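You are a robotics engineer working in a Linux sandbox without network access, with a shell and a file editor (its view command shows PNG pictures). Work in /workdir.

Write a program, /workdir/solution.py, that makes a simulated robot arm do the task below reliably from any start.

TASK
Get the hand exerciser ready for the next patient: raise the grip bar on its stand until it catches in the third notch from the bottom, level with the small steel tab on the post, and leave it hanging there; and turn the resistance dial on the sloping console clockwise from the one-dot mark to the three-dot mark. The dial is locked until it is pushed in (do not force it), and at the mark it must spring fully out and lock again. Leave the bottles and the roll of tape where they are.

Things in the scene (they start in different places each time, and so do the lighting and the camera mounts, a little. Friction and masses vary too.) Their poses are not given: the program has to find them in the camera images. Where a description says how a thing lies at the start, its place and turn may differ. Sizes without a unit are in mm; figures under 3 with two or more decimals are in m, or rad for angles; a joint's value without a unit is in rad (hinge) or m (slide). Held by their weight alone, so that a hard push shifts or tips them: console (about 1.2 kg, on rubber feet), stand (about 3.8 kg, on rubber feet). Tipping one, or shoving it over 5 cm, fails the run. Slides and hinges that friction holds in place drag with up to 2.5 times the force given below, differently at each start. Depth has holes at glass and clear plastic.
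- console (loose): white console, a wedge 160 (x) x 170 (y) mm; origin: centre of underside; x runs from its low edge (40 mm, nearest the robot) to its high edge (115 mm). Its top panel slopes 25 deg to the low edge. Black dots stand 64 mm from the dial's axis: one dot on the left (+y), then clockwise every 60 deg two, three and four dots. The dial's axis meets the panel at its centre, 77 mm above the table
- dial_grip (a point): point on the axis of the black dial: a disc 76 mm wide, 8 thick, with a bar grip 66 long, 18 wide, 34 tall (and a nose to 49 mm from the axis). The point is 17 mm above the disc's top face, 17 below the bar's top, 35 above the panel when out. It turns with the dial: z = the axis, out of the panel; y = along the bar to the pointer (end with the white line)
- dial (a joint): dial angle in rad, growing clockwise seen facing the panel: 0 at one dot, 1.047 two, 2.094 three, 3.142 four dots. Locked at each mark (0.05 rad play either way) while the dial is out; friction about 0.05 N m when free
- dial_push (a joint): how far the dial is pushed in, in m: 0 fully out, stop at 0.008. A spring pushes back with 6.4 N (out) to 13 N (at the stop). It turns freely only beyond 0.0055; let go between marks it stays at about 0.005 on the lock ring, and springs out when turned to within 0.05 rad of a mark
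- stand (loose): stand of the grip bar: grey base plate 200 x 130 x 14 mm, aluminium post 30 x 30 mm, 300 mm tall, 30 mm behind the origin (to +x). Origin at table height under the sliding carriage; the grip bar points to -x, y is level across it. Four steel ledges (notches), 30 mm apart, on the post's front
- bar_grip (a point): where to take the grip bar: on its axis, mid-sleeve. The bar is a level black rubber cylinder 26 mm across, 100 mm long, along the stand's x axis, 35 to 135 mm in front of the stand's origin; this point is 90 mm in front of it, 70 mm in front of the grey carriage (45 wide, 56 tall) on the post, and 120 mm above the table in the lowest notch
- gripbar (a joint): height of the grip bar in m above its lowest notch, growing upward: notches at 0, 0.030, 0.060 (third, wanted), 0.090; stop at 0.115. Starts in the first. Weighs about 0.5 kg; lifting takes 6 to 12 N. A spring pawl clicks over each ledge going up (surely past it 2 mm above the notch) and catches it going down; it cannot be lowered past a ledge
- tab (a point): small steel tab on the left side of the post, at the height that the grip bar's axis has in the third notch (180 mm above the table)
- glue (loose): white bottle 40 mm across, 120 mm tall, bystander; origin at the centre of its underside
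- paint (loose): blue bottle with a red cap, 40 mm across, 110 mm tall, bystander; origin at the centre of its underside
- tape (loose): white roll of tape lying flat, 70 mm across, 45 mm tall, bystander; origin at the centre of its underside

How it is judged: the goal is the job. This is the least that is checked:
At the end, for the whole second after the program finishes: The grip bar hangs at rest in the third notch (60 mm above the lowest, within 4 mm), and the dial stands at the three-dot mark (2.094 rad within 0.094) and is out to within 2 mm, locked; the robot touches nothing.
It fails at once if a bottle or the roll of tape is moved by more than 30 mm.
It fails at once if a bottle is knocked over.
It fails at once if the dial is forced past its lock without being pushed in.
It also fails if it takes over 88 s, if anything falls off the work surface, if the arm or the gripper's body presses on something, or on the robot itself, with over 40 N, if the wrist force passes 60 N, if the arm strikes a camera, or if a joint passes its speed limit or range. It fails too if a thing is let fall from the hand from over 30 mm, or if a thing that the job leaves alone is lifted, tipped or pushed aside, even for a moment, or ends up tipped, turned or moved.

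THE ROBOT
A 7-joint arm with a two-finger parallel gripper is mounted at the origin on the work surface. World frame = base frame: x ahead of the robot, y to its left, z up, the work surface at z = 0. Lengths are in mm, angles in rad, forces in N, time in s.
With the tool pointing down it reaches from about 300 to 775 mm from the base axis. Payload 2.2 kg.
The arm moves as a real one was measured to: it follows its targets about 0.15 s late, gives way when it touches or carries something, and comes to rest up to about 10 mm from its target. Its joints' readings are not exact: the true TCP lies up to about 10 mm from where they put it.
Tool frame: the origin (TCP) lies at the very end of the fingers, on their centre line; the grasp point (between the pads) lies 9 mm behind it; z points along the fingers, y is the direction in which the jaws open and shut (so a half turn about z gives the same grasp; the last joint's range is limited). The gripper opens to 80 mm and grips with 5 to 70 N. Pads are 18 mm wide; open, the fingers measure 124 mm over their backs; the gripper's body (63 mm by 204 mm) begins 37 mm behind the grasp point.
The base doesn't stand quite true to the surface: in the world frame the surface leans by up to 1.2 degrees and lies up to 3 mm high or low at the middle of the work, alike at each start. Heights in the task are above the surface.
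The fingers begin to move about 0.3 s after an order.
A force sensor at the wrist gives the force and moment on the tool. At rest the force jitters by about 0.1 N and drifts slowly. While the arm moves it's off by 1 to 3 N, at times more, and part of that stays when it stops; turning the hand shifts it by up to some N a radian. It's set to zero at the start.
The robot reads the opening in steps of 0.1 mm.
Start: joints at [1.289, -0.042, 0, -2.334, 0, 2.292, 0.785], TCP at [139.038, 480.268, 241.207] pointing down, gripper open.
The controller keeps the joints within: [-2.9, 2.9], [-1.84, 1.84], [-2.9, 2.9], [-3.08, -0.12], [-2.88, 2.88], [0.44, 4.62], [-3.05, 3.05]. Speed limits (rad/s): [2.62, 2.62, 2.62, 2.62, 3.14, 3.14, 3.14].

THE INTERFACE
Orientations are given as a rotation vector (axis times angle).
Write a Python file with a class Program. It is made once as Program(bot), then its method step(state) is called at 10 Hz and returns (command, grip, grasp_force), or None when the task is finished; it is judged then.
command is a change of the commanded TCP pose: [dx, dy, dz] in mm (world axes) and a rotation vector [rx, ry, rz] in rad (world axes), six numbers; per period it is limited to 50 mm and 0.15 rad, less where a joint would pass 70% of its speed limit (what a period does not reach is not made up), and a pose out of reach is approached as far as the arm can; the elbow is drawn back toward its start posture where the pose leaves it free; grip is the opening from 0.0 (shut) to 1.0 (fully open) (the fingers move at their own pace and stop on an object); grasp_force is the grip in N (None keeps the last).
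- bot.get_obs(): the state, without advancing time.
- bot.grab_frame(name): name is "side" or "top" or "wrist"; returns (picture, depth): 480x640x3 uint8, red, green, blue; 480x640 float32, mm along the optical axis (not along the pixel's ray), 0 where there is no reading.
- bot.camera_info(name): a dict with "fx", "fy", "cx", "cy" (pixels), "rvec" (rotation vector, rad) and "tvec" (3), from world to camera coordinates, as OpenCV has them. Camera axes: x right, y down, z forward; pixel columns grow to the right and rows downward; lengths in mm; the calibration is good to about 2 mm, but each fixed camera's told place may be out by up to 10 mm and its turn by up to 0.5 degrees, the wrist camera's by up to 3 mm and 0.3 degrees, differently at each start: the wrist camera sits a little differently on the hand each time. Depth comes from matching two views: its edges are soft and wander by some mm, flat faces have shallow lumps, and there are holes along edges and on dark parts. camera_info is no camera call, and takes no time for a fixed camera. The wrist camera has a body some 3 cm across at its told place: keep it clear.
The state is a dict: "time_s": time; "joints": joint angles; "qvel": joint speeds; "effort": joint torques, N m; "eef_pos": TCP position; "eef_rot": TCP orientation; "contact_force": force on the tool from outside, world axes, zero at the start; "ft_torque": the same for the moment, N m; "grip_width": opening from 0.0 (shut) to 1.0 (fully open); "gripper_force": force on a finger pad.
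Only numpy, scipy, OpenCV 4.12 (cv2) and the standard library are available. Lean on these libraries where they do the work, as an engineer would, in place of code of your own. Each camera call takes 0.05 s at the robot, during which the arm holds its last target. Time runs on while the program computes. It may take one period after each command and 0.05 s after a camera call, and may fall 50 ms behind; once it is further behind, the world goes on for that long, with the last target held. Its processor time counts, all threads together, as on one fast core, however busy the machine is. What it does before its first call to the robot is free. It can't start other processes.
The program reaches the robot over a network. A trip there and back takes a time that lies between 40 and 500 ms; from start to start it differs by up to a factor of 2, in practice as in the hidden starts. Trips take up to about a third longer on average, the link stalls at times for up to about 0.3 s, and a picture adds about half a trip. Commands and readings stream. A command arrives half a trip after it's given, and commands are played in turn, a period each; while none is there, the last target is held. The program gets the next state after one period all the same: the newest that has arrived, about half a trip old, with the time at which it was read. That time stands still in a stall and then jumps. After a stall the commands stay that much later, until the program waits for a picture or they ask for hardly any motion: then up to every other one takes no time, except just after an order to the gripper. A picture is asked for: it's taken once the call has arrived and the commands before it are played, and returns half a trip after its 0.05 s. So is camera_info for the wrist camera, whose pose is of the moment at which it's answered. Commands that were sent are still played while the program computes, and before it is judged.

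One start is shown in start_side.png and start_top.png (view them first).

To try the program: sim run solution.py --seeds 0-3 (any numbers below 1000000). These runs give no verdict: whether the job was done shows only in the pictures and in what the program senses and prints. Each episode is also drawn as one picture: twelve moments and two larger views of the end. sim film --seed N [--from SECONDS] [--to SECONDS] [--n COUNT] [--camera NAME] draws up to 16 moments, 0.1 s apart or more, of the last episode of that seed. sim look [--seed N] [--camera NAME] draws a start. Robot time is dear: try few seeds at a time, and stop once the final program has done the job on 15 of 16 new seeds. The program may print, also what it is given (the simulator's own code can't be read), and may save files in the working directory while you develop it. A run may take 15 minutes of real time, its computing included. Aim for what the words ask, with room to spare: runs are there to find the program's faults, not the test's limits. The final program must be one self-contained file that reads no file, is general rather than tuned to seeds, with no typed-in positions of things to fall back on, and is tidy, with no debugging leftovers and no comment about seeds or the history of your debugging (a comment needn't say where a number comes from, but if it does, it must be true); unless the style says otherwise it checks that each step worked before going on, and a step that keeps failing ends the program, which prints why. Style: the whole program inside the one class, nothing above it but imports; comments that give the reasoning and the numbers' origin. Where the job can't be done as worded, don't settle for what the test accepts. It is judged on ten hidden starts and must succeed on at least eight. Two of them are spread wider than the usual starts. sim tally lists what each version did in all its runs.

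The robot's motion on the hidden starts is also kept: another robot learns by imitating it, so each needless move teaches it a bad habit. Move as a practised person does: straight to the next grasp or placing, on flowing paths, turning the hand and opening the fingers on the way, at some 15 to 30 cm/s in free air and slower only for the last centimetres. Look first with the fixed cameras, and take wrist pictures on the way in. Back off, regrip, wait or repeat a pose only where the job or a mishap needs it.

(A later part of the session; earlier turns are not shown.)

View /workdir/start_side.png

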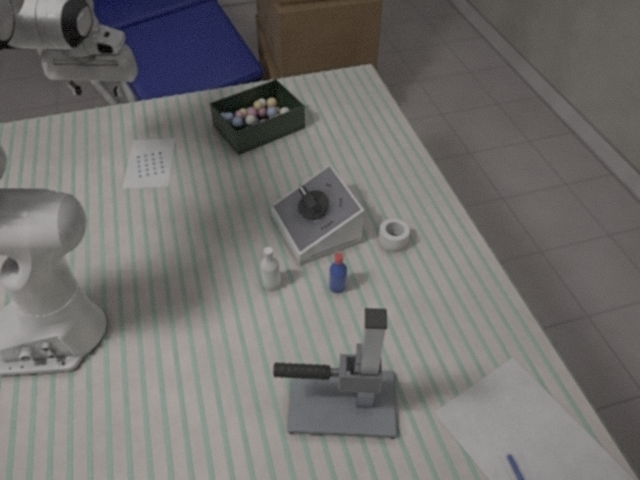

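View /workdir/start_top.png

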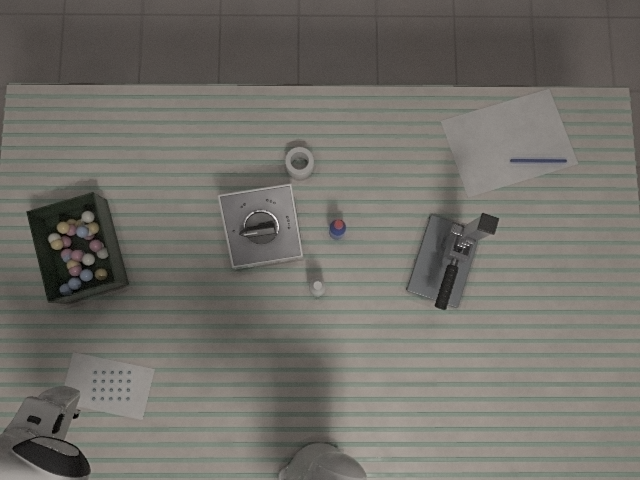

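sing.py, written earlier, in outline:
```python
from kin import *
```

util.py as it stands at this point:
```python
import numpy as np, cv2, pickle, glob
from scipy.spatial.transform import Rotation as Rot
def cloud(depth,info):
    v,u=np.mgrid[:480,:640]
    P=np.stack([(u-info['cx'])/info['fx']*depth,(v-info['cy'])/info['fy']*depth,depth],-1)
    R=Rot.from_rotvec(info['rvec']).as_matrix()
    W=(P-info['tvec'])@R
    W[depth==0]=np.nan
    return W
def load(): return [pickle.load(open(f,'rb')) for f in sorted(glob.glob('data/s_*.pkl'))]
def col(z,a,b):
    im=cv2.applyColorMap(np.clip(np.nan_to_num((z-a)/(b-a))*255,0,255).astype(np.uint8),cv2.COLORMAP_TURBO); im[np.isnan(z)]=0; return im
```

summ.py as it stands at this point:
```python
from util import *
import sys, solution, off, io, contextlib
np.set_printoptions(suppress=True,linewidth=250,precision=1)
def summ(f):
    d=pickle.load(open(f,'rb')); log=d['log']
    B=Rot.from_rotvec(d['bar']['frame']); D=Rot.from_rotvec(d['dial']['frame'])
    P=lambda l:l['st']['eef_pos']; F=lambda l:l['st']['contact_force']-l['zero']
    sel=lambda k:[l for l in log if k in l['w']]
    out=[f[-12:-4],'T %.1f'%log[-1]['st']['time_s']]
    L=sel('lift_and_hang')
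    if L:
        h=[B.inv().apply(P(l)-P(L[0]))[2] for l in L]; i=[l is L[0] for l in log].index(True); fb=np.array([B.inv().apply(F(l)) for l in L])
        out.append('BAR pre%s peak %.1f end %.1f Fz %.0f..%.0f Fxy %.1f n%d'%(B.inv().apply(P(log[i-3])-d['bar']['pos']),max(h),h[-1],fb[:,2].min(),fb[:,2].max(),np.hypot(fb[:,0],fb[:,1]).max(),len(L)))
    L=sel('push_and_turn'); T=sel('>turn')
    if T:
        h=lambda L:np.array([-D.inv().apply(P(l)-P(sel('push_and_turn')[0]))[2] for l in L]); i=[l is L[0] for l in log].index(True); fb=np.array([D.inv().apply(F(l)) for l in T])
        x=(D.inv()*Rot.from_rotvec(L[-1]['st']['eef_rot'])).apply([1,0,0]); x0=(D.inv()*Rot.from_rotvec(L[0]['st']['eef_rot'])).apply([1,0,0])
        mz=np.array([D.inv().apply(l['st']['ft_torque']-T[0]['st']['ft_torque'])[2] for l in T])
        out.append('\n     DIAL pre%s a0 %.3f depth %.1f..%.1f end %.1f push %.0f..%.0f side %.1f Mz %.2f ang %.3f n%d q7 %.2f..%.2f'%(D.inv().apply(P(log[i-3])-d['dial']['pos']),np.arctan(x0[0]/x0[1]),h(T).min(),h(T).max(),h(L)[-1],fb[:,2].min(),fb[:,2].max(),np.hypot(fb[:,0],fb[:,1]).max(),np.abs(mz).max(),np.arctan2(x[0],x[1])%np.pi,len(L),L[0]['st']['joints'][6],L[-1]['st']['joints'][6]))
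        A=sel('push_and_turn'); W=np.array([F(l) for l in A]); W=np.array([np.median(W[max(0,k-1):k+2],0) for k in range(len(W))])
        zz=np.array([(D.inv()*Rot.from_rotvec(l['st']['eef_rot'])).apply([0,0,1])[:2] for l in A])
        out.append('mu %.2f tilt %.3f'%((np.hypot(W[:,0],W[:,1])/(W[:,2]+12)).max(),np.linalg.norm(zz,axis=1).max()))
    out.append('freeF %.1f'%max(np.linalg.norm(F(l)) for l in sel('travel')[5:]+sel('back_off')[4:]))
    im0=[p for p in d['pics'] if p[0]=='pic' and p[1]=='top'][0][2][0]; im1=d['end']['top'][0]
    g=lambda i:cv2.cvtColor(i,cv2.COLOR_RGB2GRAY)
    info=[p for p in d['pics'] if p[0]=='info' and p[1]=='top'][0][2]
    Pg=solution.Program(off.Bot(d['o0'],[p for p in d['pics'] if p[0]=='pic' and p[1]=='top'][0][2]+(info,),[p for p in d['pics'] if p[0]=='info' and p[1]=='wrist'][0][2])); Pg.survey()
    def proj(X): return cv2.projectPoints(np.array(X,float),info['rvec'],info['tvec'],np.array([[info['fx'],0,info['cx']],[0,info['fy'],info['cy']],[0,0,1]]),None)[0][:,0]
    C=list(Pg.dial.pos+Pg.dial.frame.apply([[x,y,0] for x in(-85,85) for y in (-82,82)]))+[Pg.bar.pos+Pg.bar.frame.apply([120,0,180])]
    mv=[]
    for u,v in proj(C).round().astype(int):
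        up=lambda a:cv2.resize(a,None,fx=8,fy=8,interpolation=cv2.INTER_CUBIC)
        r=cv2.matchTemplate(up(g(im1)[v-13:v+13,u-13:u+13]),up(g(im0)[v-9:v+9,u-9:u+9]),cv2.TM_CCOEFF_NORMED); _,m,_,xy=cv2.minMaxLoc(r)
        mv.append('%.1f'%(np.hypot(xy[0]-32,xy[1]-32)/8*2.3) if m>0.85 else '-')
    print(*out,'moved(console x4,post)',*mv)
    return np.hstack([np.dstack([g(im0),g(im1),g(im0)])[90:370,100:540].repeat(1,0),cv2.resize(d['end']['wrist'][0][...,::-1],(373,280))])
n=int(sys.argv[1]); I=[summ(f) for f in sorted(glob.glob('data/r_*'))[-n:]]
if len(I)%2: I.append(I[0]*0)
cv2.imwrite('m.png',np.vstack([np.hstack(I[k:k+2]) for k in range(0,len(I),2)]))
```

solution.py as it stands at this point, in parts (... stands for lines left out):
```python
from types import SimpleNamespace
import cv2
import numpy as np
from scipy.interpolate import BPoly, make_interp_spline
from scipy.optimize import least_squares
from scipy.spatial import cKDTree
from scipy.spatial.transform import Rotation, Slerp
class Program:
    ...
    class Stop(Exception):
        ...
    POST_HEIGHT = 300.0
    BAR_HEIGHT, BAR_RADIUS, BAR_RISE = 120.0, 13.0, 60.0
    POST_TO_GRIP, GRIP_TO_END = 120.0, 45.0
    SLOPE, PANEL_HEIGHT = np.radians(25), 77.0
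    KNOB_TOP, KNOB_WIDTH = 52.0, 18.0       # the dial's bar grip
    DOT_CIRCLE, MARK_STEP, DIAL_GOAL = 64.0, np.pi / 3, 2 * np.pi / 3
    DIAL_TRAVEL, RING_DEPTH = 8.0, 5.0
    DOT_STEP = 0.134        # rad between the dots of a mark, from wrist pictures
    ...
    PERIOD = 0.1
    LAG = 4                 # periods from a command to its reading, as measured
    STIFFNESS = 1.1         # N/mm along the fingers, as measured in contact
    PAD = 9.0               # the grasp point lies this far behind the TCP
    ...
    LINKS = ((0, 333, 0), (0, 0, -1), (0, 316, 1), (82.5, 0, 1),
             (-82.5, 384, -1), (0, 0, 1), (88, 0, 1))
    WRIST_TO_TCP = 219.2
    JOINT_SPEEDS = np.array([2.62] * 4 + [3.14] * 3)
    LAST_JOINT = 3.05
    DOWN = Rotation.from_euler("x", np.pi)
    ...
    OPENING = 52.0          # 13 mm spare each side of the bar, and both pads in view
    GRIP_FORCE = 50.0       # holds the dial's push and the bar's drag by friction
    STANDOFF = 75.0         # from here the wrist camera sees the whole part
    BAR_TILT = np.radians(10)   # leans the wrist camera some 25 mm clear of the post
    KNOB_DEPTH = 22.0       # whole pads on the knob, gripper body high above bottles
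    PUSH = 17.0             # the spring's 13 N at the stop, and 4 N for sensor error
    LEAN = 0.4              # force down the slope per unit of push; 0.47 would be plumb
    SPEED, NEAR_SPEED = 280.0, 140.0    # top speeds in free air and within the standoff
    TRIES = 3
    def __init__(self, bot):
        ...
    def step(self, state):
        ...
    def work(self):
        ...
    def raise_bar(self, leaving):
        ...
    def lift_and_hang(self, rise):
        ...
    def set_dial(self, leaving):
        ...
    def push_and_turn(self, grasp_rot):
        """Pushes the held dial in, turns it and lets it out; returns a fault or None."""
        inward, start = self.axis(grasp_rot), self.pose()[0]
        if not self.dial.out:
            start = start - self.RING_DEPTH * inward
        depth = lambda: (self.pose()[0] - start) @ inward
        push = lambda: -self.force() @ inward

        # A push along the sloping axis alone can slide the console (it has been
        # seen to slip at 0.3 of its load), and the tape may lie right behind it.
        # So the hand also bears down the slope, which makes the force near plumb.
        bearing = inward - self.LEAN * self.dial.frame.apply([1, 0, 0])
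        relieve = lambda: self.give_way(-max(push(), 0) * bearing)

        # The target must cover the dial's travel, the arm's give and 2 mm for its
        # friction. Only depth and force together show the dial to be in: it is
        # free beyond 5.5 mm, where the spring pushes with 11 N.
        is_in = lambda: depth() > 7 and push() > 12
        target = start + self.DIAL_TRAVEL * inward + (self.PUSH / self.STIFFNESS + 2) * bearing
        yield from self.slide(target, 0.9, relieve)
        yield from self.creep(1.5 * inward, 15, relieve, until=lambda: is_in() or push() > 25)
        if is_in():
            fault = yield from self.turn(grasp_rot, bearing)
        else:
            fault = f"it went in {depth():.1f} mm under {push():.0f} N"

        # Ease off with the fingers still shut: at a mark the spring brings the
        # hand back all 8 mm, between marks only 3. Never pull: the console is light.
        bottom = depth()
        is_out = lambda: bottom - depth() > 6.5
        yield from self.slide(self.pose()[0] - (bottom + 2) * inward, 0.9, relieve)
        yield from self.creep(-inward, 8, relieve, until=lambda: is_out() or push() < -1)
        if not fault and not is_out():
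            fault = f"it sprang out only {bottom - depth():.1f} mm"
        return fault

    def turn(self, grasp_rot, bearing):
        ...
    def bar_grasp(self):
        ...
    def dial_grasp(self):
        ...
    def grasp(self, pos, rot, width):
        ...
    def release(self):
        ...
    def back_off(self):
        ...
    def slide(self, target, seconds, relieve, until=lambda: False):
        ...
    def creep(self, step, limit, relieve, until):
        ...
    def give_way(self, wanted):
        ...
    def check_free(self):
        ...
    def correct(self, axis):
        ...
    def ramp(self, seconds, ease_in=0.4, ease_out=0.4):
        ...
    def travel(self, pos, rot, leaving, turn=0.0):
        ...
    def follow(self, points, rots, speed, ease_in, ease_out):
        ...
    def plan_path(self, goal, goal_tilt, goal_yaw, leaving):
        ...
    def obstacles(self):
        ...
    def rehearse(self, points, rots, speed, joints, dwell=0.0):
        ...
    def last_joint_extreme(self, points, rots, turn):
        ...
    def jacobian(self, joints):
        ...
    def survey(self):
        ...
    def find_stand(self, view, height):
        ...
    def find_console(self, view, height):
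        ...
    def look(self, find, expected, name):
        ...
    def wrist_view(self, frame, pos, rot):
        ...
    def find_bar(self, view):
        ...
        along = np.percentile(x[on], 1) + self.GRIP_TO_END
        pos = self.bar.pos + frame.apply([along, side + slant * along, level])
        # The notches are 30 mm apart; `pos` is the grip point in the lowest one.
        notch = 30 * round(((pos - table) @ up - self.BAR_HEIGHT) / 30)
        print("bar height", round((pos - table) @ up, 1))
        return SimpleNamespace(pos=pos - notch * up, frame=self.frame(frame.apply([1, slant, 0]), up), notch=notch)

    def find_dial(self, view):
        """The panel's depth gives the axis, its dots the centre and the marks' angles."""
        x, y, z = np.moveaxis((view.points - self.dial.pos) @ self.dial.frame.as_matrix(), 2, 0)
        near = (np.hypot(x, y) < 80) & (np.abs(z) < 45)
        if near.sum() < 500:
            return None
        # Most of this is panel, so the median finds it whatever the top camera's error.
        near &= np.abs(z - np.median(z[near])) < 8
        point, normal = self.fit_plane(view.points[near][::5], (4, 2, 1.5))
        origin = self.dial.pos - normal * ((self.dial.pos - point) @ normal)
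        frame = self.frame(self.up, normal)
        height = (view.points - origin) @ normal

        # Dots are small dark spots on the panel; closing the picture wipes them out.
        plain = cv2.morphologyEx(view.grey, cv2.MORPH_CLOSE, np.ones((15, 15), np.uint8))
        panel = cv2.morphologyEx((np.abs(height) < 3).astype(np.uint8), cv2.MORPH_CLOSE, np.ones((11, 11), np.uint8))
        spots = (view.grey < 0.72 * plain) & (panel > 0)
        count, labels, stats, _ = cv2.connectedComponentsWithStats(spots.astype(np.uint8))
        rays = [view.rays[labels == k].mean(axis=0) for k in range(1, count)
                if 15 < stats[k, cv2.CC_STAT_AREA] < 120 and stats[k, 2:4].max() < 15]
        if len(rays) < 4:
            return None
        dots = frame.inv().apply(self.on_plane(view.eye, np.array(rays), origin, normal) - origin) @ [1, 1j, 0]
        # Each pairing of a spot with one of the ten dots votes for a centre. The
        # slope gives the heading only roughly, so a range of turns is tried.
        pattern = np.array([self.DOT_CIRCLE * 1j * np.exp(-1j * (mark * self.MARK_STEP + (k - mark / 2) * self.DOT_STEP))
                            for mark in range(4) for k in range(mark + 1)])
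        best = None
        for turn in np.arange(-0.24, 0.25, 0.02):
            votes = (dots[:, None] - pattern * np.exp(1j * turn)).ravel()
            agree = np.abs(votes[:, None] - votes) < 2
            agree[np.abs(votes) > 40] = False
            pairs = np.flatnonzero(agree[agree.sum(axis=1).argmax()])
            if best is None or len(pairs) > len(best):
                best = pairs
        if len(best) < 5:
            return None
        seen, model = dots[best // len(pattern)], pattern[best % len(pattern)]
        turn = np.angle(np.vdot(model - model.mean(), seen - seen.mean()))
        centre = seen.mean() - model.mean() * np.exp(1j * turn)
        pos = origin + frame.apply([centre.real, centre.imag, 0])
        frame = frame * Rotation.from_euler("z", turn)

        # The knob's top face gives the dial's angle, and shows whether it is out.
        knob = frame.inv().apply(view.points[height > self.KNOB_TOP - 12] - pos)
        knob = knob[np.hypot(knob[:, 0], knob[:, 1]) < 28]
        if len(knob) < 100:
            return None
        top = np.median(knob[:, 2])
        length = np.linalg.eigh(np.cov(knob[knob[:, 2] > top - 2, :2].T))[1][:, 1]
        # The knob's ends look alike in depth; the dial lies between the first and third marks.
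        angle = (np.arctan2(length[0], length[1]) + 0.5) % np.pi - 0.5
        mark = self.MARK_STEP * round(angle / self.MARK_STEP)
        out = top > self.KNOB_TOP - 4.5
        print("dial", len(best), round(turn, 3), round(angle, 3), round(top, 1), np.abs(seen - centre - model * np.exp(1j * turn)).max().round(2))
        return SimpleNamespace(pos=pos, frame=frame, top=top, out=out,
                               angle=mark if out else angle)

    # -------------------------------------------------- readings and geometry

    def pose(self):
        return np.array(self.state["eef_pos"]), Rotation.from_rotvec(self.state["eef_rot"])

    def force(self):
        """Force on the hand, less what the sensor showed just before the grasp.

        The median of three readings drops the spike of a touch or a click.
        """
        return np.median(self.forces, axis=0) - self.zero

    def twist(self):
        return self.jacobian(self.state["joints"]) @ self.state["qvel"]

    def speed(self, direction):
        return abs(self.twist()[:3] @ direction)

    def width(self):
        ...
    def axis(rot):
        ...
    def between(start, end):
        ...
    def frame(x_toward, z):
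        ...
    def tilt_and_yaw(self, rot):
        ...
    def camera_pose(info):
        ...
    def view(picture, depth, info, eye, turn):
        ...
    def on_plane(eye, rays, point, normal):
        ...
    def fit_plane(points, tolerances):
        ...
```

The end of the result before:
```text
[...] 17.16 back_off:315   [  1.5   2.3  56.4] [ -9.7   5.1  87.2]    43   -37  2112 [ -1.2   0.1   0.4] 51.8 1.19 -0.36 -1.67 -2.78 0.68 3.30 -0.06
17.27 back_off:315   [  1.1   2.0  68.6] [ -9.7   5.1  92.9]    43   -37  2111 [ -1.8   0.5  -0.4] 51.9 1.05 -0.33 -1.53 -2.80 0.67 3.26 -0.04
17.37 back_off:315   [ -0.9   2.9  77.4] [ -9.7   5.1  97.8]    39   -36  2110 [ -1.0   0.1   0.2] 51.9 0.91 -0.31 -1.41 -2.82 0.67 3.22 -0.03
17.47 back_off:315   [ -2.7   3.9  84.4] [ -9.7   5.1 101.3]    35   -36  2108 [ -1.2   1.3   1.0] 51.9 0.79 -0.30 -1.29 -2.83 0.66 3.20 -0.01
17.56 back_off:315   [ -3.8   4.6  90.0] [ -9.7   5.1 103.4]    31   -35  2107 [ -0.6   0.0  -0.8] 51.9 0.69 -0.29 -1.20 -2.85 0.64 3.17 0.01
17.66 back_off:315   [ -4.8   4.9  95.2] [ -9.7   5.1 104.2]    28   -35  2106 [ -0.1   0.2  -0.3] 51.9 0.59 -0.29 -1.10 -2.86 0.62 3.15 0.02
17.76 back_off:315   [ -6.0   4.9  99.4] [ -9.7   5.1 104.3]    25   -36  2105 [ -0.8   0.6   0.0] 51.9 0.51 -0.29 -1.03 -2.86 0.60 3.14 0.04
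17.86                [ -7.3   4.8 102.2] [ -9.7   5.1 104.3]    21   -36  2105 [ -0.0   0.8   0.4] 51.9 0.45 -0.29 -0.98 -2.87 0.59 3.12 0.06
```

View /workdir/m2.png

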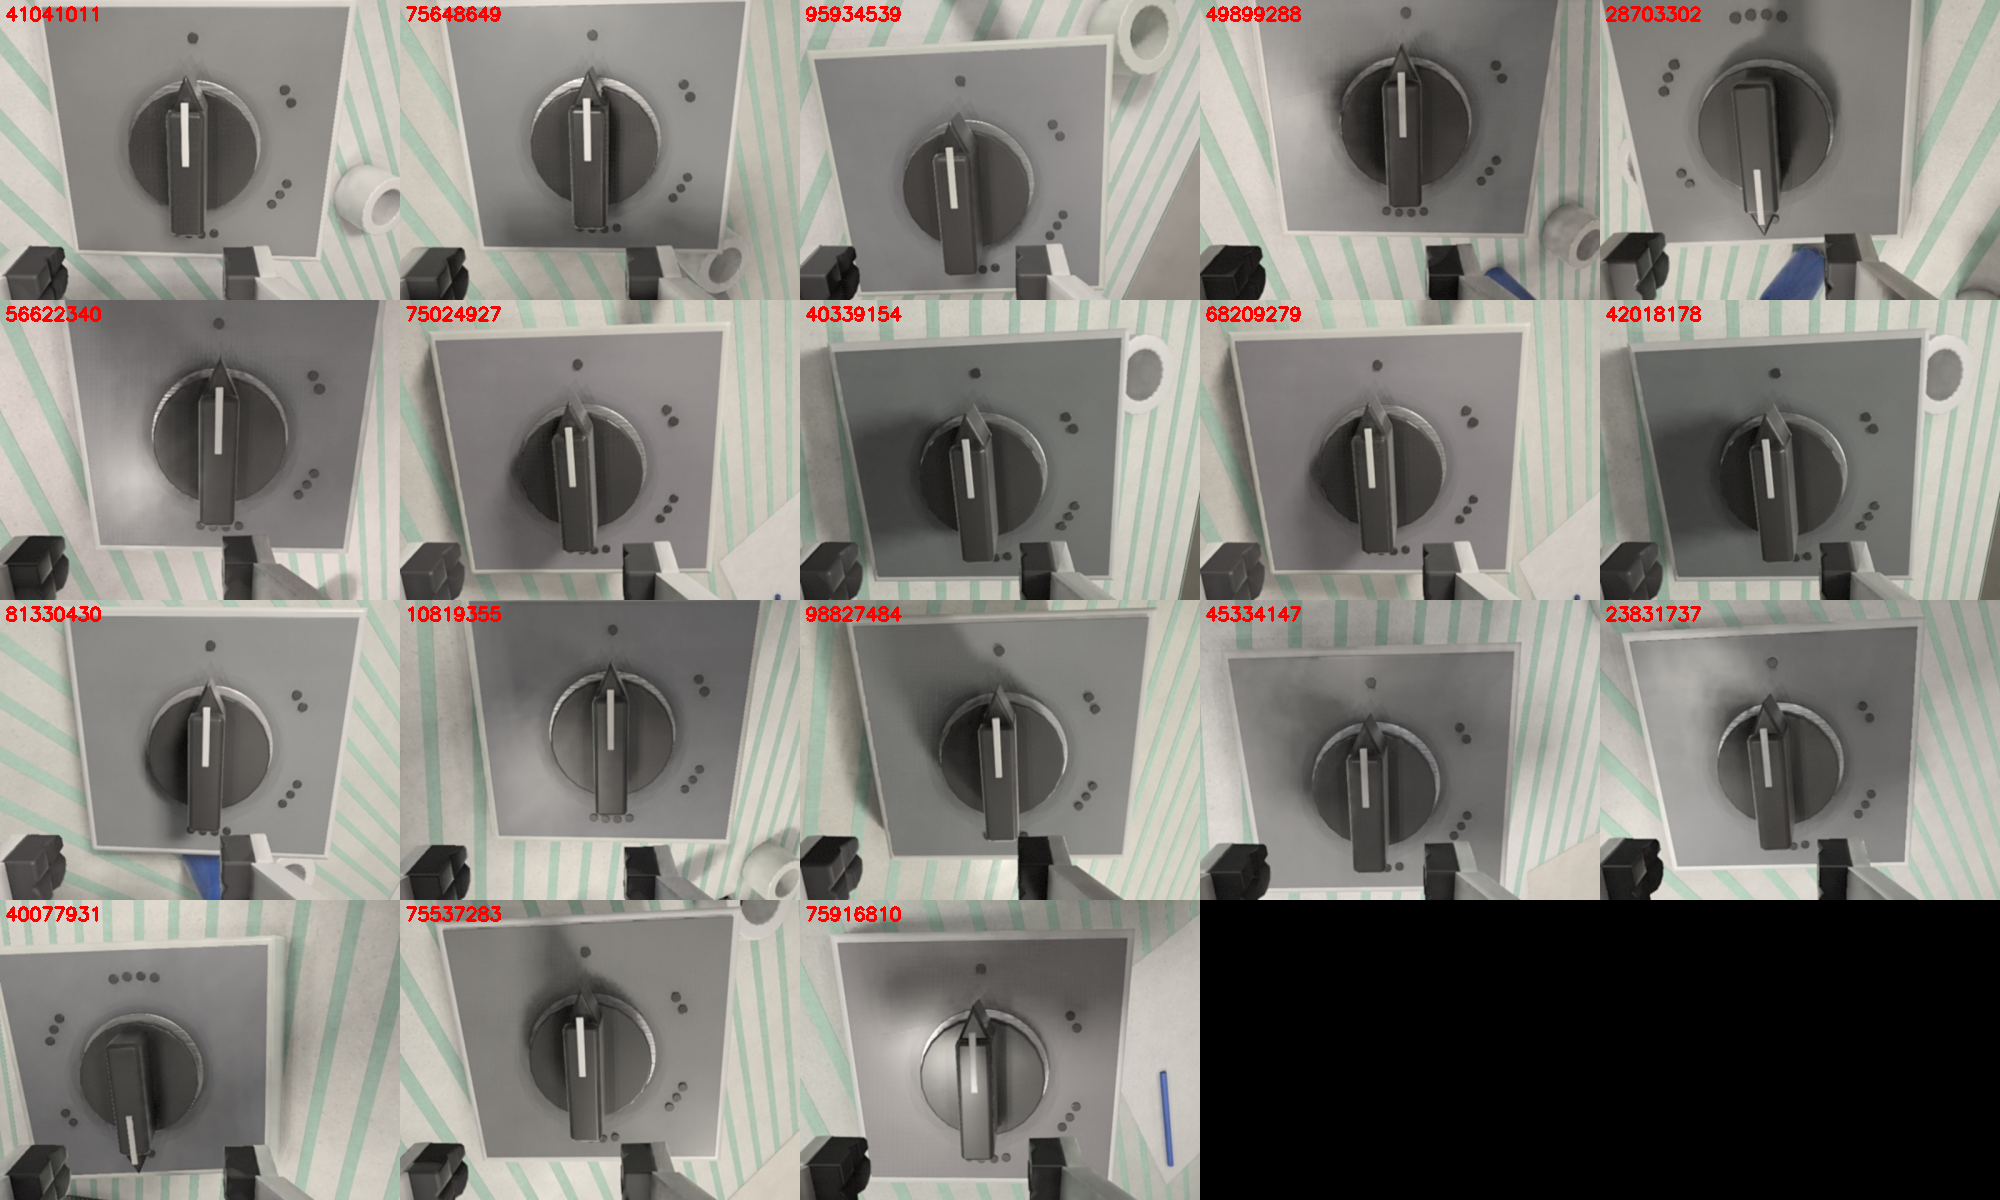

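```bash
cd /workdir; cat > stiff.py <<'E'
from sing import *
for f in sorted(glob.glob('data/r_*')):
    d=pickle.load(open(f,'rb')); T=[l for l in d['log'] if '>turn' in l['w']]
    if not T: continue
    l=T[2]; z=Rot.from_rotvec(l['st']['eef_rot']).apply([0,0,1]); gap=(T[0]['pos']+T[0]['trim'][:3]-l['st']['eef_pos'])@z; F=-(l['st']['contact_force']-l['zero'])@z
    J=fk(l['st']['joints'],L)[2].copy(); rate=np.linalg.pinv(J)@np.r_[z,0,0,0]
    J[:3]/=1000; C=J@np.linalg.inv(Kq+J.T@Kx@J)@J.T
    print(f[-12:-4],'gap %.1f F %.1f k %.2f | rigid %.2f point %.2f rate %.4f'%(gap,F,F/gap,z@np.linalg.inv(C)[:3,:3]@z/1000,z@np.linalg.inv(C[:3,:3])@z/1000,np.linalg.norm(rate)),l['st']['joints'])
E
python3 stiff.py
```

```text
75648649 gap 15.7 F 14.9 k 0.95 | rigid 0.78 point 0.75 rate 0.0036 [ 0.71  0.63 -0.37 -1.93 -0.4   2.84  0.37]
95934539 gap 17.0 F 17.4 k 1.02 | rigid 0.74 point 0.73 rate 0.0034 [-0.44  0.56  0.19 -1.98  0.64  2.82 -2.19]
49899288 gap 17.3 F 18.7 k 1.08 | rigid 0.84 point 0.80 rate 0.0040 [ 0.87  0.44 -0.39 -2.24 -0.79  2.95  0.71]
28703302 gap 17.2 F 18.4 k 1.07 | rigid 0.95 point 0.79 rate 0.0044 [-0.32  0.44  0.16 -2.2   0.96  2.99  0.9 ]
56622340 gap 17.5 F 14.1 k 0.81 | rigid 0.76 point 0.74 rate 0.0035 [ 0.81  0.68 -0.34 -1.84 -0.38  2.8   0.37]
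40339154 gap 17.4 F 13.5 k 0.78 | rigid 0.83 point 0.81 rate 0.0039 [-0.23  0.48  0.15 -2.23  0.34  3.17 -1.34]
68209279 gap 17.3 F 18.2 k 1.05 | rigid 2.82 point 0.89 rate 0.0099 [ 0.16  0.33 -0.27 -2.36  1.77  3.14 -2.44]
42018178 gap 18.4 F 18.0 k 0.98 | rigid 0.84 point 0.82 rate 0.0040 [-0.26  0.48  0.18 -2.25  0.31  3.2  -1.33]
81330430 gap 17.4 F 13.6 k 0.78 | rigid 0.72 point 0.70 rate 0.0033 [ 0.56  0.65 -0.4  -1.88 -0.42  2.71  0.67]
10819355 gap 17.0 F 16.2 k 0.95 | rigid 2.02 point 0.89 rate 0.0081 [ 0.44  0.25  0.01 -2.45 -1.8   3.01  1.3 ]
98827484 gap 17.3 F 19.0 k 1.09 | rigid 1.03 point 0.93 rate 0.0047 [ 1.15  0.43 -0.58 -2.38 -0.87  3.24  0.5 ]
45334147 gap 16.9 F 37.6 k 2.23 | rigid 5.89 point 1.86 rate 0.0117 [ 1.62 -0.37 -2.16 -2.75  0.27  3.37 -1.83]
23831737 gap 16.9 F 21.2 k 1.26 | rigid 3.37 point 1.48 rate 0.0093 [ 1.59 -0.38 -2.18 -2.73  0.62  3.53 -1.66]
40077931 gap 17.0 F 15.9 k 0.94 | rigid 2.21 point 0.89 rate 0.0087 [ 0.54  0.26 -0.07 -2.45 -1.76  3.03 -1.87]
75537283 gap 16.8 F 24.3 k 1.45 | rigid 1.26 point 0.91 rate 0.0051 [ 0.3   0.38 -0.41 -2.47 -0.33  3.3  -0.2 ]
75916810 gap 17.0 F 15.3 k 0.90 | rigid 0.83 point 0.82 rate 0.0039 [-0.82  0.48  0.27 -2.2   0.59  3.12 -1.73]
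```

```bash
cd /workdir; cat > edit6.py <<'E'
s=open('solution.py').read()
def rep(a,b):
    global s
    assert s.count(a)==1,a
    s=s.replace(a,b)
def sec(a,b,new):
    global s
    i=s.index(a); j=s.index(b,i); s=s[:i]+new+s[j:]
sec("        # The target must cover the dial","        yield from self.slide(target",'''        # The target must cover the dial's travel, the arm's give and 2 mm for its
        # friction. Where a mm takes over 0.005 rad of the joints, the arm was
        # measured to be up to twice as stiff.
        joint_rate = np.linalg.norm(np.linalg.pinv(self.jacobian(self.state["joints"]))[:, :3] @ inward)
        give = self.PUSH / (self.STIFFNESS * np.clip(joint_rate / 0.005, 1, 1.6))
        target = start + self.DIAL_TRAVEL * inward + (give + 2) * bearing
        # Only depth and force together show the dial to be in: it is free beyond
        # 5.5 mm, where the spring pushes with 11 N.
        is_in = lambda: depth() > 7 and push() > 12
''')
sec("    def find_dial(self, view):","    # -------------------------------------------------- readings",'''    def find_dial(self, view):
        """Depth gives the dial's axis and knob; the dots give the marks' angles."""
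        x, y, z = np.moveaxis((view.points - self.dial.pos) @ self.dial.frame.as_matrix(), 2, 0)
        near = (np.hypot(x, y) < 80) & (np.abs(z) < 45)
        if near.sum() < 500:
            return None
        # Most of this is panel, so the median finds it whatever the top camera's error.
        panel = near & (np.abs(z - np.median(z[near])) < 8)
        point, normal = self.fit_plane(view.points[panel][::5], (4, 2, 1.5))
        origin = self.dial.pos - normal * ((self.dial.pos - point) @ normal)
        frame = self.frame(self.up, normal)
        # Places on the panel are complex numbers: uphill + 1j * to the left.
        flat = lambda points: frame.inv().apply(points - origin) @ [1, 1j, 0]
        height = (view.points - origin) @ normal

        # The knob's top face: 5 mm lower if the dial rests on its lock ring.
        knob = (np.hypot(x, y) < 80) & (np.abs(height - self.KNOB_TOP) < 12)
        if knob.sum() < 150:
            return None
        top = np.median(height[knob])
        face = flat(view.points[knob & (np.abs(height - top) < 2)])
        length = np.exp(0.5j * np.angle(np.mean((face - face.mean()) ** 2)))
        middle = length * complex(np.percentile((face / length).real, [1, 99]).mean(), np.median((face / length).imag))

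        fit = self.fit_dots(flat(self.on_plane(view.eye, self.spots(view, np.abs(height) < 3), origin, normal)), middle)
        if fit is None:
            return None
        centre, turn = fit
        # The knob's ends look alike in depth, but the dial lies between one and three dots.
        angle = (np.pi / 2 + turn - np.angle(length) + 0.5) % np.pi - 0.5
        # Pictures read the top 2 mm low; the threshold lies halfway to the ring.
        out = top > self.KNOB_TOP - 2 - self.RING_DEPTH / 2
        print("dial", round(turn, 3), round(angle, 3), round(top, 1), np.round(middle - centre, 1))
        return SimpleNamespace(pos=origin + frame.apply([centre.real, centre.imag, 0]),
                               frame=frame * Rotation.from_euler("z", turn), top=top, out=out,
                               angle=self.MARK_STEP * round(angle / self.MARK_STEP) if out else angle)

    @staticmethod
    def spots(view, surface):
        """Rays to the small dark spots on a surface; closing the picture wipes them out."""
        plain = cv2.morphologyEx(view.grey, cv2.MORPH_CLOSE, np.ones((13, 13), np.uint8))
        surface = cv2.morphologyEx(surface.astype(np.uint8), cv2.MORPH_CLOSE, np.ones((11, 11), np.uint8))
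        # Glare takes most of the contrast, so a spot is cut at half its own darkness.
        darkness = (1 - view.grey / np.maximum(plain, 1).astype(np.float32)) * surface
        spots = (darkness > 0.08) & (darkness > 0.5 * cv2.dilate(darkness, np.ones((7, 7), np.uint8)))
        count, labels, stats, _ = cv2.connectedComponentsWithStats(spots.astype(np.uint8))
        # The dots measure some 7 pixels across from the standoff.
        return np.reshape([view.rays[labels == k].mean(axis=0) for k in range(1, count)
                           if stats[k, cv2.CC_STAT_AREA] > 15 and 4 < stats[k, 2:4].min() <= stats[k, 2:4].max() < 13],
                          (-1, 3))

    def fit_dots(self, spots, middle):
        """Centre and turn of the ten dots' pattern among spots, given the knob's middle."""
        pattern = np.array([1j * self.DOT_CIRCLE * np.exp(-1j * (mark * self.MARK_STEP + (k - mark / 2) * self.DOT_STEP))
                            for mark in range(4) for k in range(mark + 1)])
        # Each pairing of a spot with a dot votes for a centre near the knob's middle.
        # The slope gives the heading only roughly, so a range of turns is tried.
        best = []
        for turn in np.arange(-0.24, 0.25, 0.02):
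            votes = (spots[:, None] - pattern * np.exp(1j * turn)).ravel()
            for vote in votes[np.abs(votes - middle) < 6]:
                best = max(best, np.flatnonzero(np.abs(votes - vote) < 2), key=len)
        if len(best) < 3:
            return None
        seen, model = spots[best // len(pattern)], pattern[best % len(pattern)]
        if len(best) < 5:       # glare or the fingers hide most dots, so the knob helps out
            seen, model = np.r_[seen, middle], np.r_[model, 0]
        turn = np.angle(np.vdot(model - model.mean(), seen - seen.mean()))
        print("dots", len(spots), len(best), end=" ")
        return seen.mean() - model.mean() * np.exp(1j * turn), turn

''')
open('solution.py','w').write(s)
E
cp solution.py old.py; python3 edit6.py; cat > off2.py <<'E'
from util import *
import solution, old, off, time, io, contextlib
from types import SimpleNamespace as NS
np.set_printoptions(suppress=True,precision=2)
for f in sorted(glob.glob('data/r_*')):
    d=pickle.load(open(f,'rb')); g=lambda a,b:[p for p in d['pics'] if p[0]==a and p[1]==b]
    pics=[(p[2],p[4]) for p in g('pic','wrist') if np.linalg.norm(p[4]['eef_pos']-d['dial']['pos'])<170][:1]
    st=d['log'][-1]['st']
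    if np.linalg.norm(st['eef_pos']-d['dial']['pos'])<170: pics.append((d['end']['wrist'][:2],st))
    for k,(fr,st) in enumerate(pics):
        res=[]
        for M in (old,solution):
            P=M.Program(off.Bot(d['o0'],g('pic','top')[0][2]+(g('info','top')[0][2],),g('info','wrist')[0][2])); P.survey()
            P.dial.pos=d['dial']['pos']+[8,-12,6]; P.state=st; b=io.StringIO(); t=time.process_time()
            with contextlib.redirect_stdout(b): r=P.find_dial(P.wrist_view(fr,*P.pose()))
            res.append(r)
        a,r=res
        print(f[-12:-4],'END ' if k else 'look',b.getvalue().strip(),r and a and ((r.pos-a.pos).round(1),round((r.frame*a.frame.inv()).magnitude(),3)),r and (r.out,round(r.angle,2)),'%.3f'%(time.process_time()-t))
E
OMP_NUM_THREADS=1 python3 off2.py
```

```text
41041011 look dots 8 7 dial -0.017 0.001 50.2 (0.4+2.4j) (array([0.1, 0. , 0. ]), 0.001) (np.True_, 0.0) 0.045
75648649 look dots 12 8 dial -0.004 0.025 50.1 (0.4+2.8j) (array([ 0., -0.,  0.]), 0.001) (np.True_, 0.0) 0.039
95934539 look dots 10 8 dial 0.092 0.02 50.0 (0.8+2.4j) (array([-0. ,  0.1, -0. ]), 0.001) (np.True_, 0.0) 0.036
95934539 END  dots 11 10 dial 0.08 2.09 50.1 (1.7-1.1j) (array([ 0.2, -0.1,  0.1]), 0.001) (np.True_, 2.09) 0.030
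49899288 look dots 12 10 dial -0.03 -0.026 50.2 (-0+2.6j) (array([-0. , -0.1,  0. ]), 0.0) (np.True_, 0.0) 0.033
28703302 look dots 10 9 dial 0.051 0.01 50.4 (-0.9+0.5j) (array([0.1, 0.3, 0.1]), 0.004) (np.True_, 0.0) 0.030
28703302 END  dots 11 8 dial 0.061 2.102 50.3 (0.4+0.6j) (array([ 0.1, -0. ,  0. ]), 0.0) (np.True_, 2.09) 0.032
56622340 look dots 8 8 dial -0.006 0.027 50.2 (0.2+2.2j) (array([-0.1, -0.2, -0. ]), 0.001) (np.True_, 0.0) 0.032
75024927 look dots 9 8 dial 0.023 -0.002 50.0 (0.7+3.1j) (array([ 0., -0.,  0.]), 0.001) (np.True_, 0.0) 0.029
75024927 END  dots 10 8 dial 0.035 -0.001 50.1 (0.9+2.8j) (array([0., 0., 0.]), 0.0) (np.True_, 0.0) 0.030
40339154 look dots 9 8 dial 0.06 -0.006 50.4 (0.9+3j) (array([ 0. , -0.1,  0. ]), 0.001) (np.True_, 0.0) 0.031
40339154 END  dots 8 6 dial 0.046 2.092 50.4 (2.3-1.5j) (array([0.1, 0.3, 0.1]), 0.0) (np.True_, 2.09) 0.031
68209279 look dots 8 7 dial 0.021 -0.007 50.1 (0.8+3.1j) (array([0.1, 0. , 0. ]), 0.0) (np.True_, 0.0) 0.030
68209279 END  dots 11 10 dial 0.01 2.108 50.1 (2.4-1.5j) (array([ 0.1, -0. ,  0. ]), 0.001) (np.True_, 2.09) 0.033
42018178 look dots 9 8 dial 0.06 -0.007 50.4 (0.8+3j) (array([ 0. , -0.1,  0. ]), 0.001) (np.True_, 0.0) 0.029
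42018178 END  dots 9 6 dial 0.043 2.073 50.4 (2.1-1.5j) (array([0.1, 0.2, 0.1]), 0.0) (np.True_, 2.09) 0.031
81330430 look dots 7 6 dial -0.006 0.016 50.1 (0.2+2.3j) (array([ 0.,  0., -0.]), 0.001) (np.True_, 0.0) 0.028
10819355 look dots 10 10 dial -0.014 -0.009 50.4 (-0+2.5j) (array([-0.2, -0.6, -0.1]), 0.003) (np.True_, 0.0) 0.030
98827484 look dots 7 6 dial -0.017 -0.002 50.2 (0.5+2.2j) (array([ 0.1, -0.1,  0. ]), 0.001) (np.True_, 0.0) 0.029
45334147 look dots 8 7 dial 0.062 0.019 50.2 (0.5+2.7j) (array([-0.1, -0.1, -0.1]), 0.003) (np.True_, 0.0) 0.026
45334147 END  dots 9 8 dial 0.052 2.104 50.3 (1.8-1.5j) (array([-0.1,  0.1, -0.1]), 0.002) (np.True_, 2.09) 0.028
23831737 look dots 7 7 dial -0.0 -0.001 50.2 (0.8+2.4j) (array([-0.3, -0.2, -0.1]), 0.004) (np.True_, 0.0) 0.029
23831737 END  dots 13 10 dial 0.028 2.117 50.2 (1.9-1.7j) (array([-0.1,  0. , -0.1]), 0.0) (np.True_, 2.09) 0.029
40077931 look dots 12 10 dial -0.016 -0.0 50.3 (-1.2+0.2j) (array([-0., -0., -0.]), 0.001) (np.True_, 0.0) 0.028
75537283 look dots 9 7 dial -0.003 0.027 50.1 (0.8+1.9j) (array([ 0.1, -0.9,  0.2]), 0.006) (np.True_, 0.0) 0.030
75537283 END  dots 13 10 dial -0.009 2.096 50.0 (2.3-2.3j) (array([-0., -0.,  0.]), 0.0) (np.True_, 2.09) 0.023
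75916810 look dots 8 8 dial 0.076 0.009 50.2 (0.1+2.6j) (array([-0. , -0.4,  0.1]), 0.005) (np.True_, 0.0) 0.024
75916810 END  dots 11 10 dial 0.072 2.092 50.2 (1.8-1.6j) (array([0. , 0.1, 0. ]), 0.002) (np.True_, 2.09) 0.026
```

```bash
cd /workdir; cat > edit7.py <<'E'
import re
s=open('solution.py').read()
def rep(a,b):
    global s
    assert s.count(a)==1,a
    s=s.replace(a,b)
def sec(a,b,new):
    global s
    i=s.index(a); j=s.index(b,i); s=s[:i]+new+s[j:]
sec("        length = np.exp(0.5j","        fit = self.fit_dots",'''        # Its ends look alike in depth, but the dial lies between one and three dots.
        angle = (np.pi / 2 - np.angle(np.mean((face - face.mean()) ** 2)) / 2 + 0.5) % np.pi - 0.5
        pointer = 1j * np.exp(-1j * angle)
        face = face / pointer
        # The root of the nose shifts the face's middle by about 1.5 mm.
        middle = pointer * complex(np.percentile(face.real, [1, 99]).mean() - 1.5, np.median(face.imag))

''')
rep("""        # The knob's ends look alike in depth, but the dial lies between one and three dots.
        angle = (np.pi / 2 + turn - np.angle(length) + 0.5) % np.pi - 0.5
""","""        angle += turn
""")
rep("""        fit = self.fit_dots(flat(self.on_plane(view.eye, self.spots(view, np.abs(height) < 3), origin, normal)), middle)
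""","""        rays = self.spots(view, np.abs(height) < 3)
        fit = self.fit_dots(flat(self.on_plane(view.eye, rays, origin, normal)), middle)
""")
rep("flat = lambda points: frame.inv().apply(points - origin) @ [1, 1j, 0]","flat = lambda points: (points - origin) @ frame.as_matrix() @ [1, 1j, 0]")
s=re.sub(r'\n *print\("(q7|path|dial"|dots|bar height)[^\n]*','',s)
open('solution.py','w').write(s)
t=open('summ.py').read()
t=t.replace("    print(*out,'moved","""    sh=d['dial']['pos']-Pg.dial.pos; H=(Pg.clutter-Pg.table)@Pg.up; X=Pg.clutter
    a=np.abs(Pg.dial.frame.inv().apply(X-Pg.dial.pos)); hx=Pg.dial.frame.apply([1,0,0])*[1,1,0]; hx/=np.linalg.norm(hx)
    b=Pg.bar.frame.inv().apply(X-Pg.bar.pos)
    X=X[((np.abs((X-Pg.dial.pos)@hx)>92)|(a[:,1]>97))&~((np.abs(b[:,1])<45)&(b[:,0]>-60)&(b[:,0]<170))&(H>60)]+sh
    cl=[]
    for l in log:
        T=np.abs(Rot.from_rotvec(l['st']['eef_rot']).inv().apply(X-l['st']['eef_pos'])-[0,0,-88])-[31.5,102,42]; cl.append(np.linalg.norm(T.clip(0),axis=1).min())
    out.append('bodygap %.0f'%min(cl))
    print(*out,'moved""")
open('summ.py','w').write(t)
E
python3 edit7.py; grep -n print solution.py; OMP_NUM_THREADS=1 python3 off2.py | cut -c1-110 | awk 'NR%4==0'
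cat solution.py devtail.py > fault.py; cat >> fault.py <<'E'

_Dev = Program
class Program(_Dev):
    did=()
    def turn(self, rot, bearing):
        if 'd' not in self.did: self.did+=('d',); self.DIAL_GOAL=_Base.DIAL_GOAL-0.3
        r=yield from super().turn(rot,bearing); self.DIAL_GOAL=_Base.DIAL_GOAL
        return r
    def slide(self,target,seconds,relieve,until=lambda:False):
        if seconds==1.3 and 'b' not in self.did: self.did+=('b',); target=target-np.array([0,0,55])
        yield from super().slide(target,seconds,relieve,until)
E
sim run fault.py --seeds 53,17; python3 summ.py 9 | grep -o 'bodygap.*'; python3 summ.py 2
```

View /workdir/m.png

```text
83:            print("Stopped:", why)
100:        print("Done: the bar hangs in the third notch and the dial is locked at three dots.")
119:            print("Grip bar:", fault)
164:            print("Dial:", fault)
95934539 END   (array([ 0.2, -0.1,  0.1]), 0.001) (np.True_, 2.09) 0.039
56622340 look  (array([-0.1, -0.2, -0. ]), 0.001) (np.True_, 0.0) 0.032
40339154 END   (array([0.1, 0.3, 0.1]), 0.0) (np.True_, 2.09) 0.028
42018178 END   (array([0.1, 0.2, 0.1]), 0.0) (np.True_, 2.09) 0.030
45334147 look  (array([-0.1, -0.1, -0.1]), 0.003) (np.True_, 0.0) 0.036
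40077931 look  (array([-0., -0., -0.]), 0.001) (np.True_, 0.0) 0.023
75916810 END   (array([0. , 0.1, 0. ]), 0.002) (np.True_, 2.09) 0.030
seed 53: ran (35.87 s, 0.12 s of it while the program computed)
  peaks (forces smoothed over 0.04 s; joint_speed as a share of its limit): {'wrist_N': 25.17, 'joint_speed': 0.51}
  printed:
    Grip bar: it did not rise past the ledge
    Dial: it sprang out only 3.7 mm
    Done: the bar hangs in the third notch and the dial is locked at three dots.
    /workdir/data/r_1799221144222525793.pkl
seed 17: ran (36.03 s, 0.05 s of it while the program computed)
  peaks (forces smoothed over 0.04 s; joint_speed as a share of its limit): {'wrist_N': 28.27, 'joint_speed': 0.36}
  printed:
    Dial: it sprang out only 4.0 mm
    Grip bar: it did not rise past the ledge
    Done: the bar hangs in the third notch and the dial is locked at three dots.
    /workdir/data/r_1799221144624901535.pkl
seed 17 drawn, picture: /workdir/pics/film_30_17.png
seed 53 drawn, picture: /workdir/pics/film_30_53.png
2 run
bodygap 66 moved(console x4,post) 1.2 1.7 - 1.2 -
bodygap 97 moved(console x4,post) 1.9 1.5 1.5 1.7 0.6
bodygap 98 moved(console x4,post) - - 1.7 - 0.6
bodygap 50 moved(console x4,post) - - - - 0.0
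bodygap 81 moved(console x4,post) 0.9 1.4 1.7 0.9 0.9
bodygap 6 moved(console x4,post) - 0.6 0.4 0.3 0.3
bodygap 47 moved(console x4,post) - - 0.6 - 0.6
bodygap 43 moved(console x4,post) - - 0.6 1.1 0.3
bodygap 31 moved(console x4,post) 1.5 1.9 0.6 1.5 0.3
22525793 T 33.9 BAR pre[ 0.6  0.6 -5.4] peak 67.0 end 55.9 Fz -15..9 Fxy 6.5 n72 
     DIAL pre[ 2.8  0.7 33.9] a0 0.009 depth 8.4..13.0 end 6.7 push 15..24 side 8.6 Mz 0.15 ang 2.100 n82 q7 -2.40..-0.13 mu 0.35 tilt 0.041 freeF 7.7 bodygap 43 moved(console x4,post) - - 0.6 1.1 0.3
24901535 T 34.2 BAR pre[ 3.7  1.2 -6.9] peak 69.8 end 57.7 Fz -15..6 Fxy 7.6 n71 
     DIAL pre[-0.7  2.4 34.2] a0 0.008 depth 7.9..14.0 end 9.8 push 15..19 side 10.9 Mz 0.19 ang 2.093 n84 q7 0.12..1.91 mu 0.40 tilt 0.040 freeF 7.2 bodygap 31 moved(console x4,post) 1.5 1.9 0.6 1.5 0.3
```

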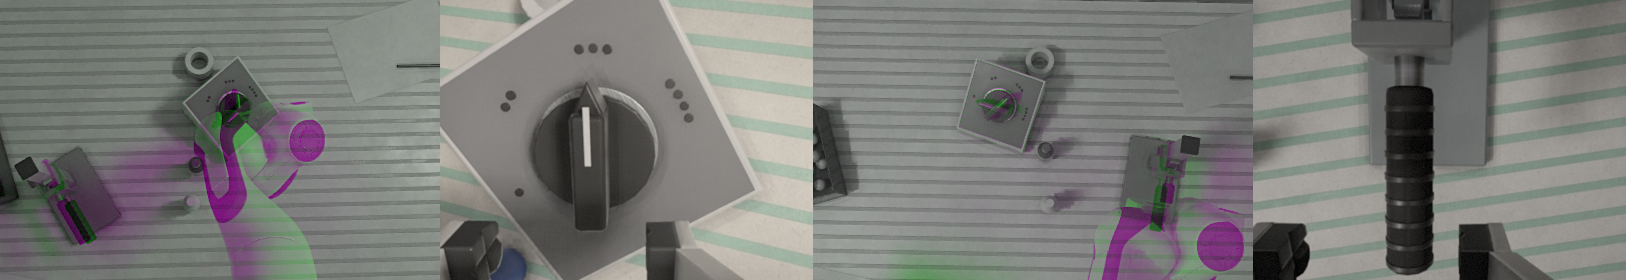

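```bash
cd /workdir; sim film --seed 52 --from 9 --to 16 --n 6 --camera side; cat > gap.py <<'E'
from util import *
import solution, off
np.set_printoptions(suppress=True,precision=0)
d=pickle.load(open('data/r_1799220972075537283.pkl','rb')); g=lambda a,b:[p for p in d['pics'] if p[0]==a and p[1]==b]
P=solution.Program(off.Bot(d['o0'],g('pic','top')[0][2]+(g('info','top')[0][2],),g('info','wrist')[0][2])); P.survey()
X=P.clutter; H=(X-P.table)@P.up; sh=d['dial']['pos']-P.dial.pos; print('shift',sh,P.dial.pos)
F=P.frame(P.dial.frame.apply([1,0,0]),P.up); L=F.inv().apply(X-P.dial.pos); m=(L[:,0]<-95)&(L[:,0]>-190)&(H>60)&(np.abs(L[:,1])<100)
print(np.c_[L[m][:,:2],H[m]][np.argsort(-H[m])[::3]].T)
for l in d['log'][95:150:2]:
    T=Rot.from_rotvec(l['st']['eef_rot']).inv().apply(X[m]+sh-l['st']['eef_pos']); q=np.linalg.norm((np.abs(T-[0,0,-88])-[31.5,102,42]).clip(0),axis=1)
    print(round(l['st']['time_s'],1),l['w'][-10:],round(q.min()),T[q.argmin()])
im=np.hstack([d['end']['side'][0][150:350,250:500,::-1],d['end']['top'][0][180:380,200:450,::-1],g('pic','top')[0][2][0][180:380,200:450,::-1]])
cv2.imwrite('m2.png',cv2.resize(im,None,fx=2.5,fy=2.5))
E
python3 gap.py; ls -t pics | head -2
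```

```text
picture: /workdir/pics/part_0_52.png
shift [ 4.  9. 11.] [561. -51.  76.]
[[-182. -181. -141. -188. -145. -174. -143. -175. -180. -172. -184. -144. -142. -176. -131. -134. -170. -146. -130. -171. -167. -155. -131. -128. -150.]
 [ -62.  -66.    4.  -59.    3.  -60.   13.  -56.  -53.  -65.  -73.   18.   -5.  -53.    7.   16.  -56.   -7.    3.  -52.  -65.   10.   -7.   -2.   -8.]
 [ 118.  113.  108.  108.  105.  102.  101.   99.   96.   95.   91.   88.   86.   84.   83.   82.   79.   78.   75.   71.   70.   67.   67.   64.   61.]]
9.8 grasp:270 84 [  -8. -111.   37.]
10.3 grasp:270 62 [   4. -115.   15.]
10.5 grasp:270 51 [   8. -116.    3.]
10.7 grasp:270 25 [  10. -111.  -23.]
10.9 grasp:270 9 [   8. -111.  -46.]
11.1 grasp:293 10 [   7. -112.  -50.]
11.3 grasp:293 11 [   4. -113.  -52.]
11.5 grasp:293 13 [   3. -115.  -52.]
11.7 grasp:293 14 [   3. -116.  -53.]
11.9 >slide:327 11 [   4. -113.  -53.]
12.1 >slide:327 11 [   4. -113.  -53.]
12.3 >slide:327 11 [   4. -113.  -54.]
12.5 >slide:327 10 [   4. -112.  -58.]
12.7 >slide:327 10 [   5. -112.  -63.]
12.9 0>turn:224 10 [   5. -112.  -64.]
13.1 0>turn:224 9 [   4. -111.  -64.]
13.3 0>turn:224 10 [  -4. -112.  -64.]
13.5 0>turn:224 8 [ -22. -110.  -65.]
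13.7 0>turn:224 9 [ -40. -106.  -67.]
13.9 0>turn:224 28 [ -59. -102.  -63.]
14.1 0>turn:224 47 [-79. -88. -63.]
14.3 0>turn:224 63 [-94. -65. -68.]
14.5 0>turn:224 74 [-106.  -45.  -68.]
14.7 0>turn:224 81 [-113.  -23.  -68.]
14.9 0>turn:224 83 [-114.    5.  -66.]
15.1 0>turn:224 80 [-111.   33.  -70.]
15.3 0>turn:234 74 [-105.  113.  -98.]
15.5 0>turn:234 70 [-100.  118.  -98.]
part_0_52.png
film_30_53.png
```

View /workdir/pics/part_0_52.png

View /workdir/m2.png

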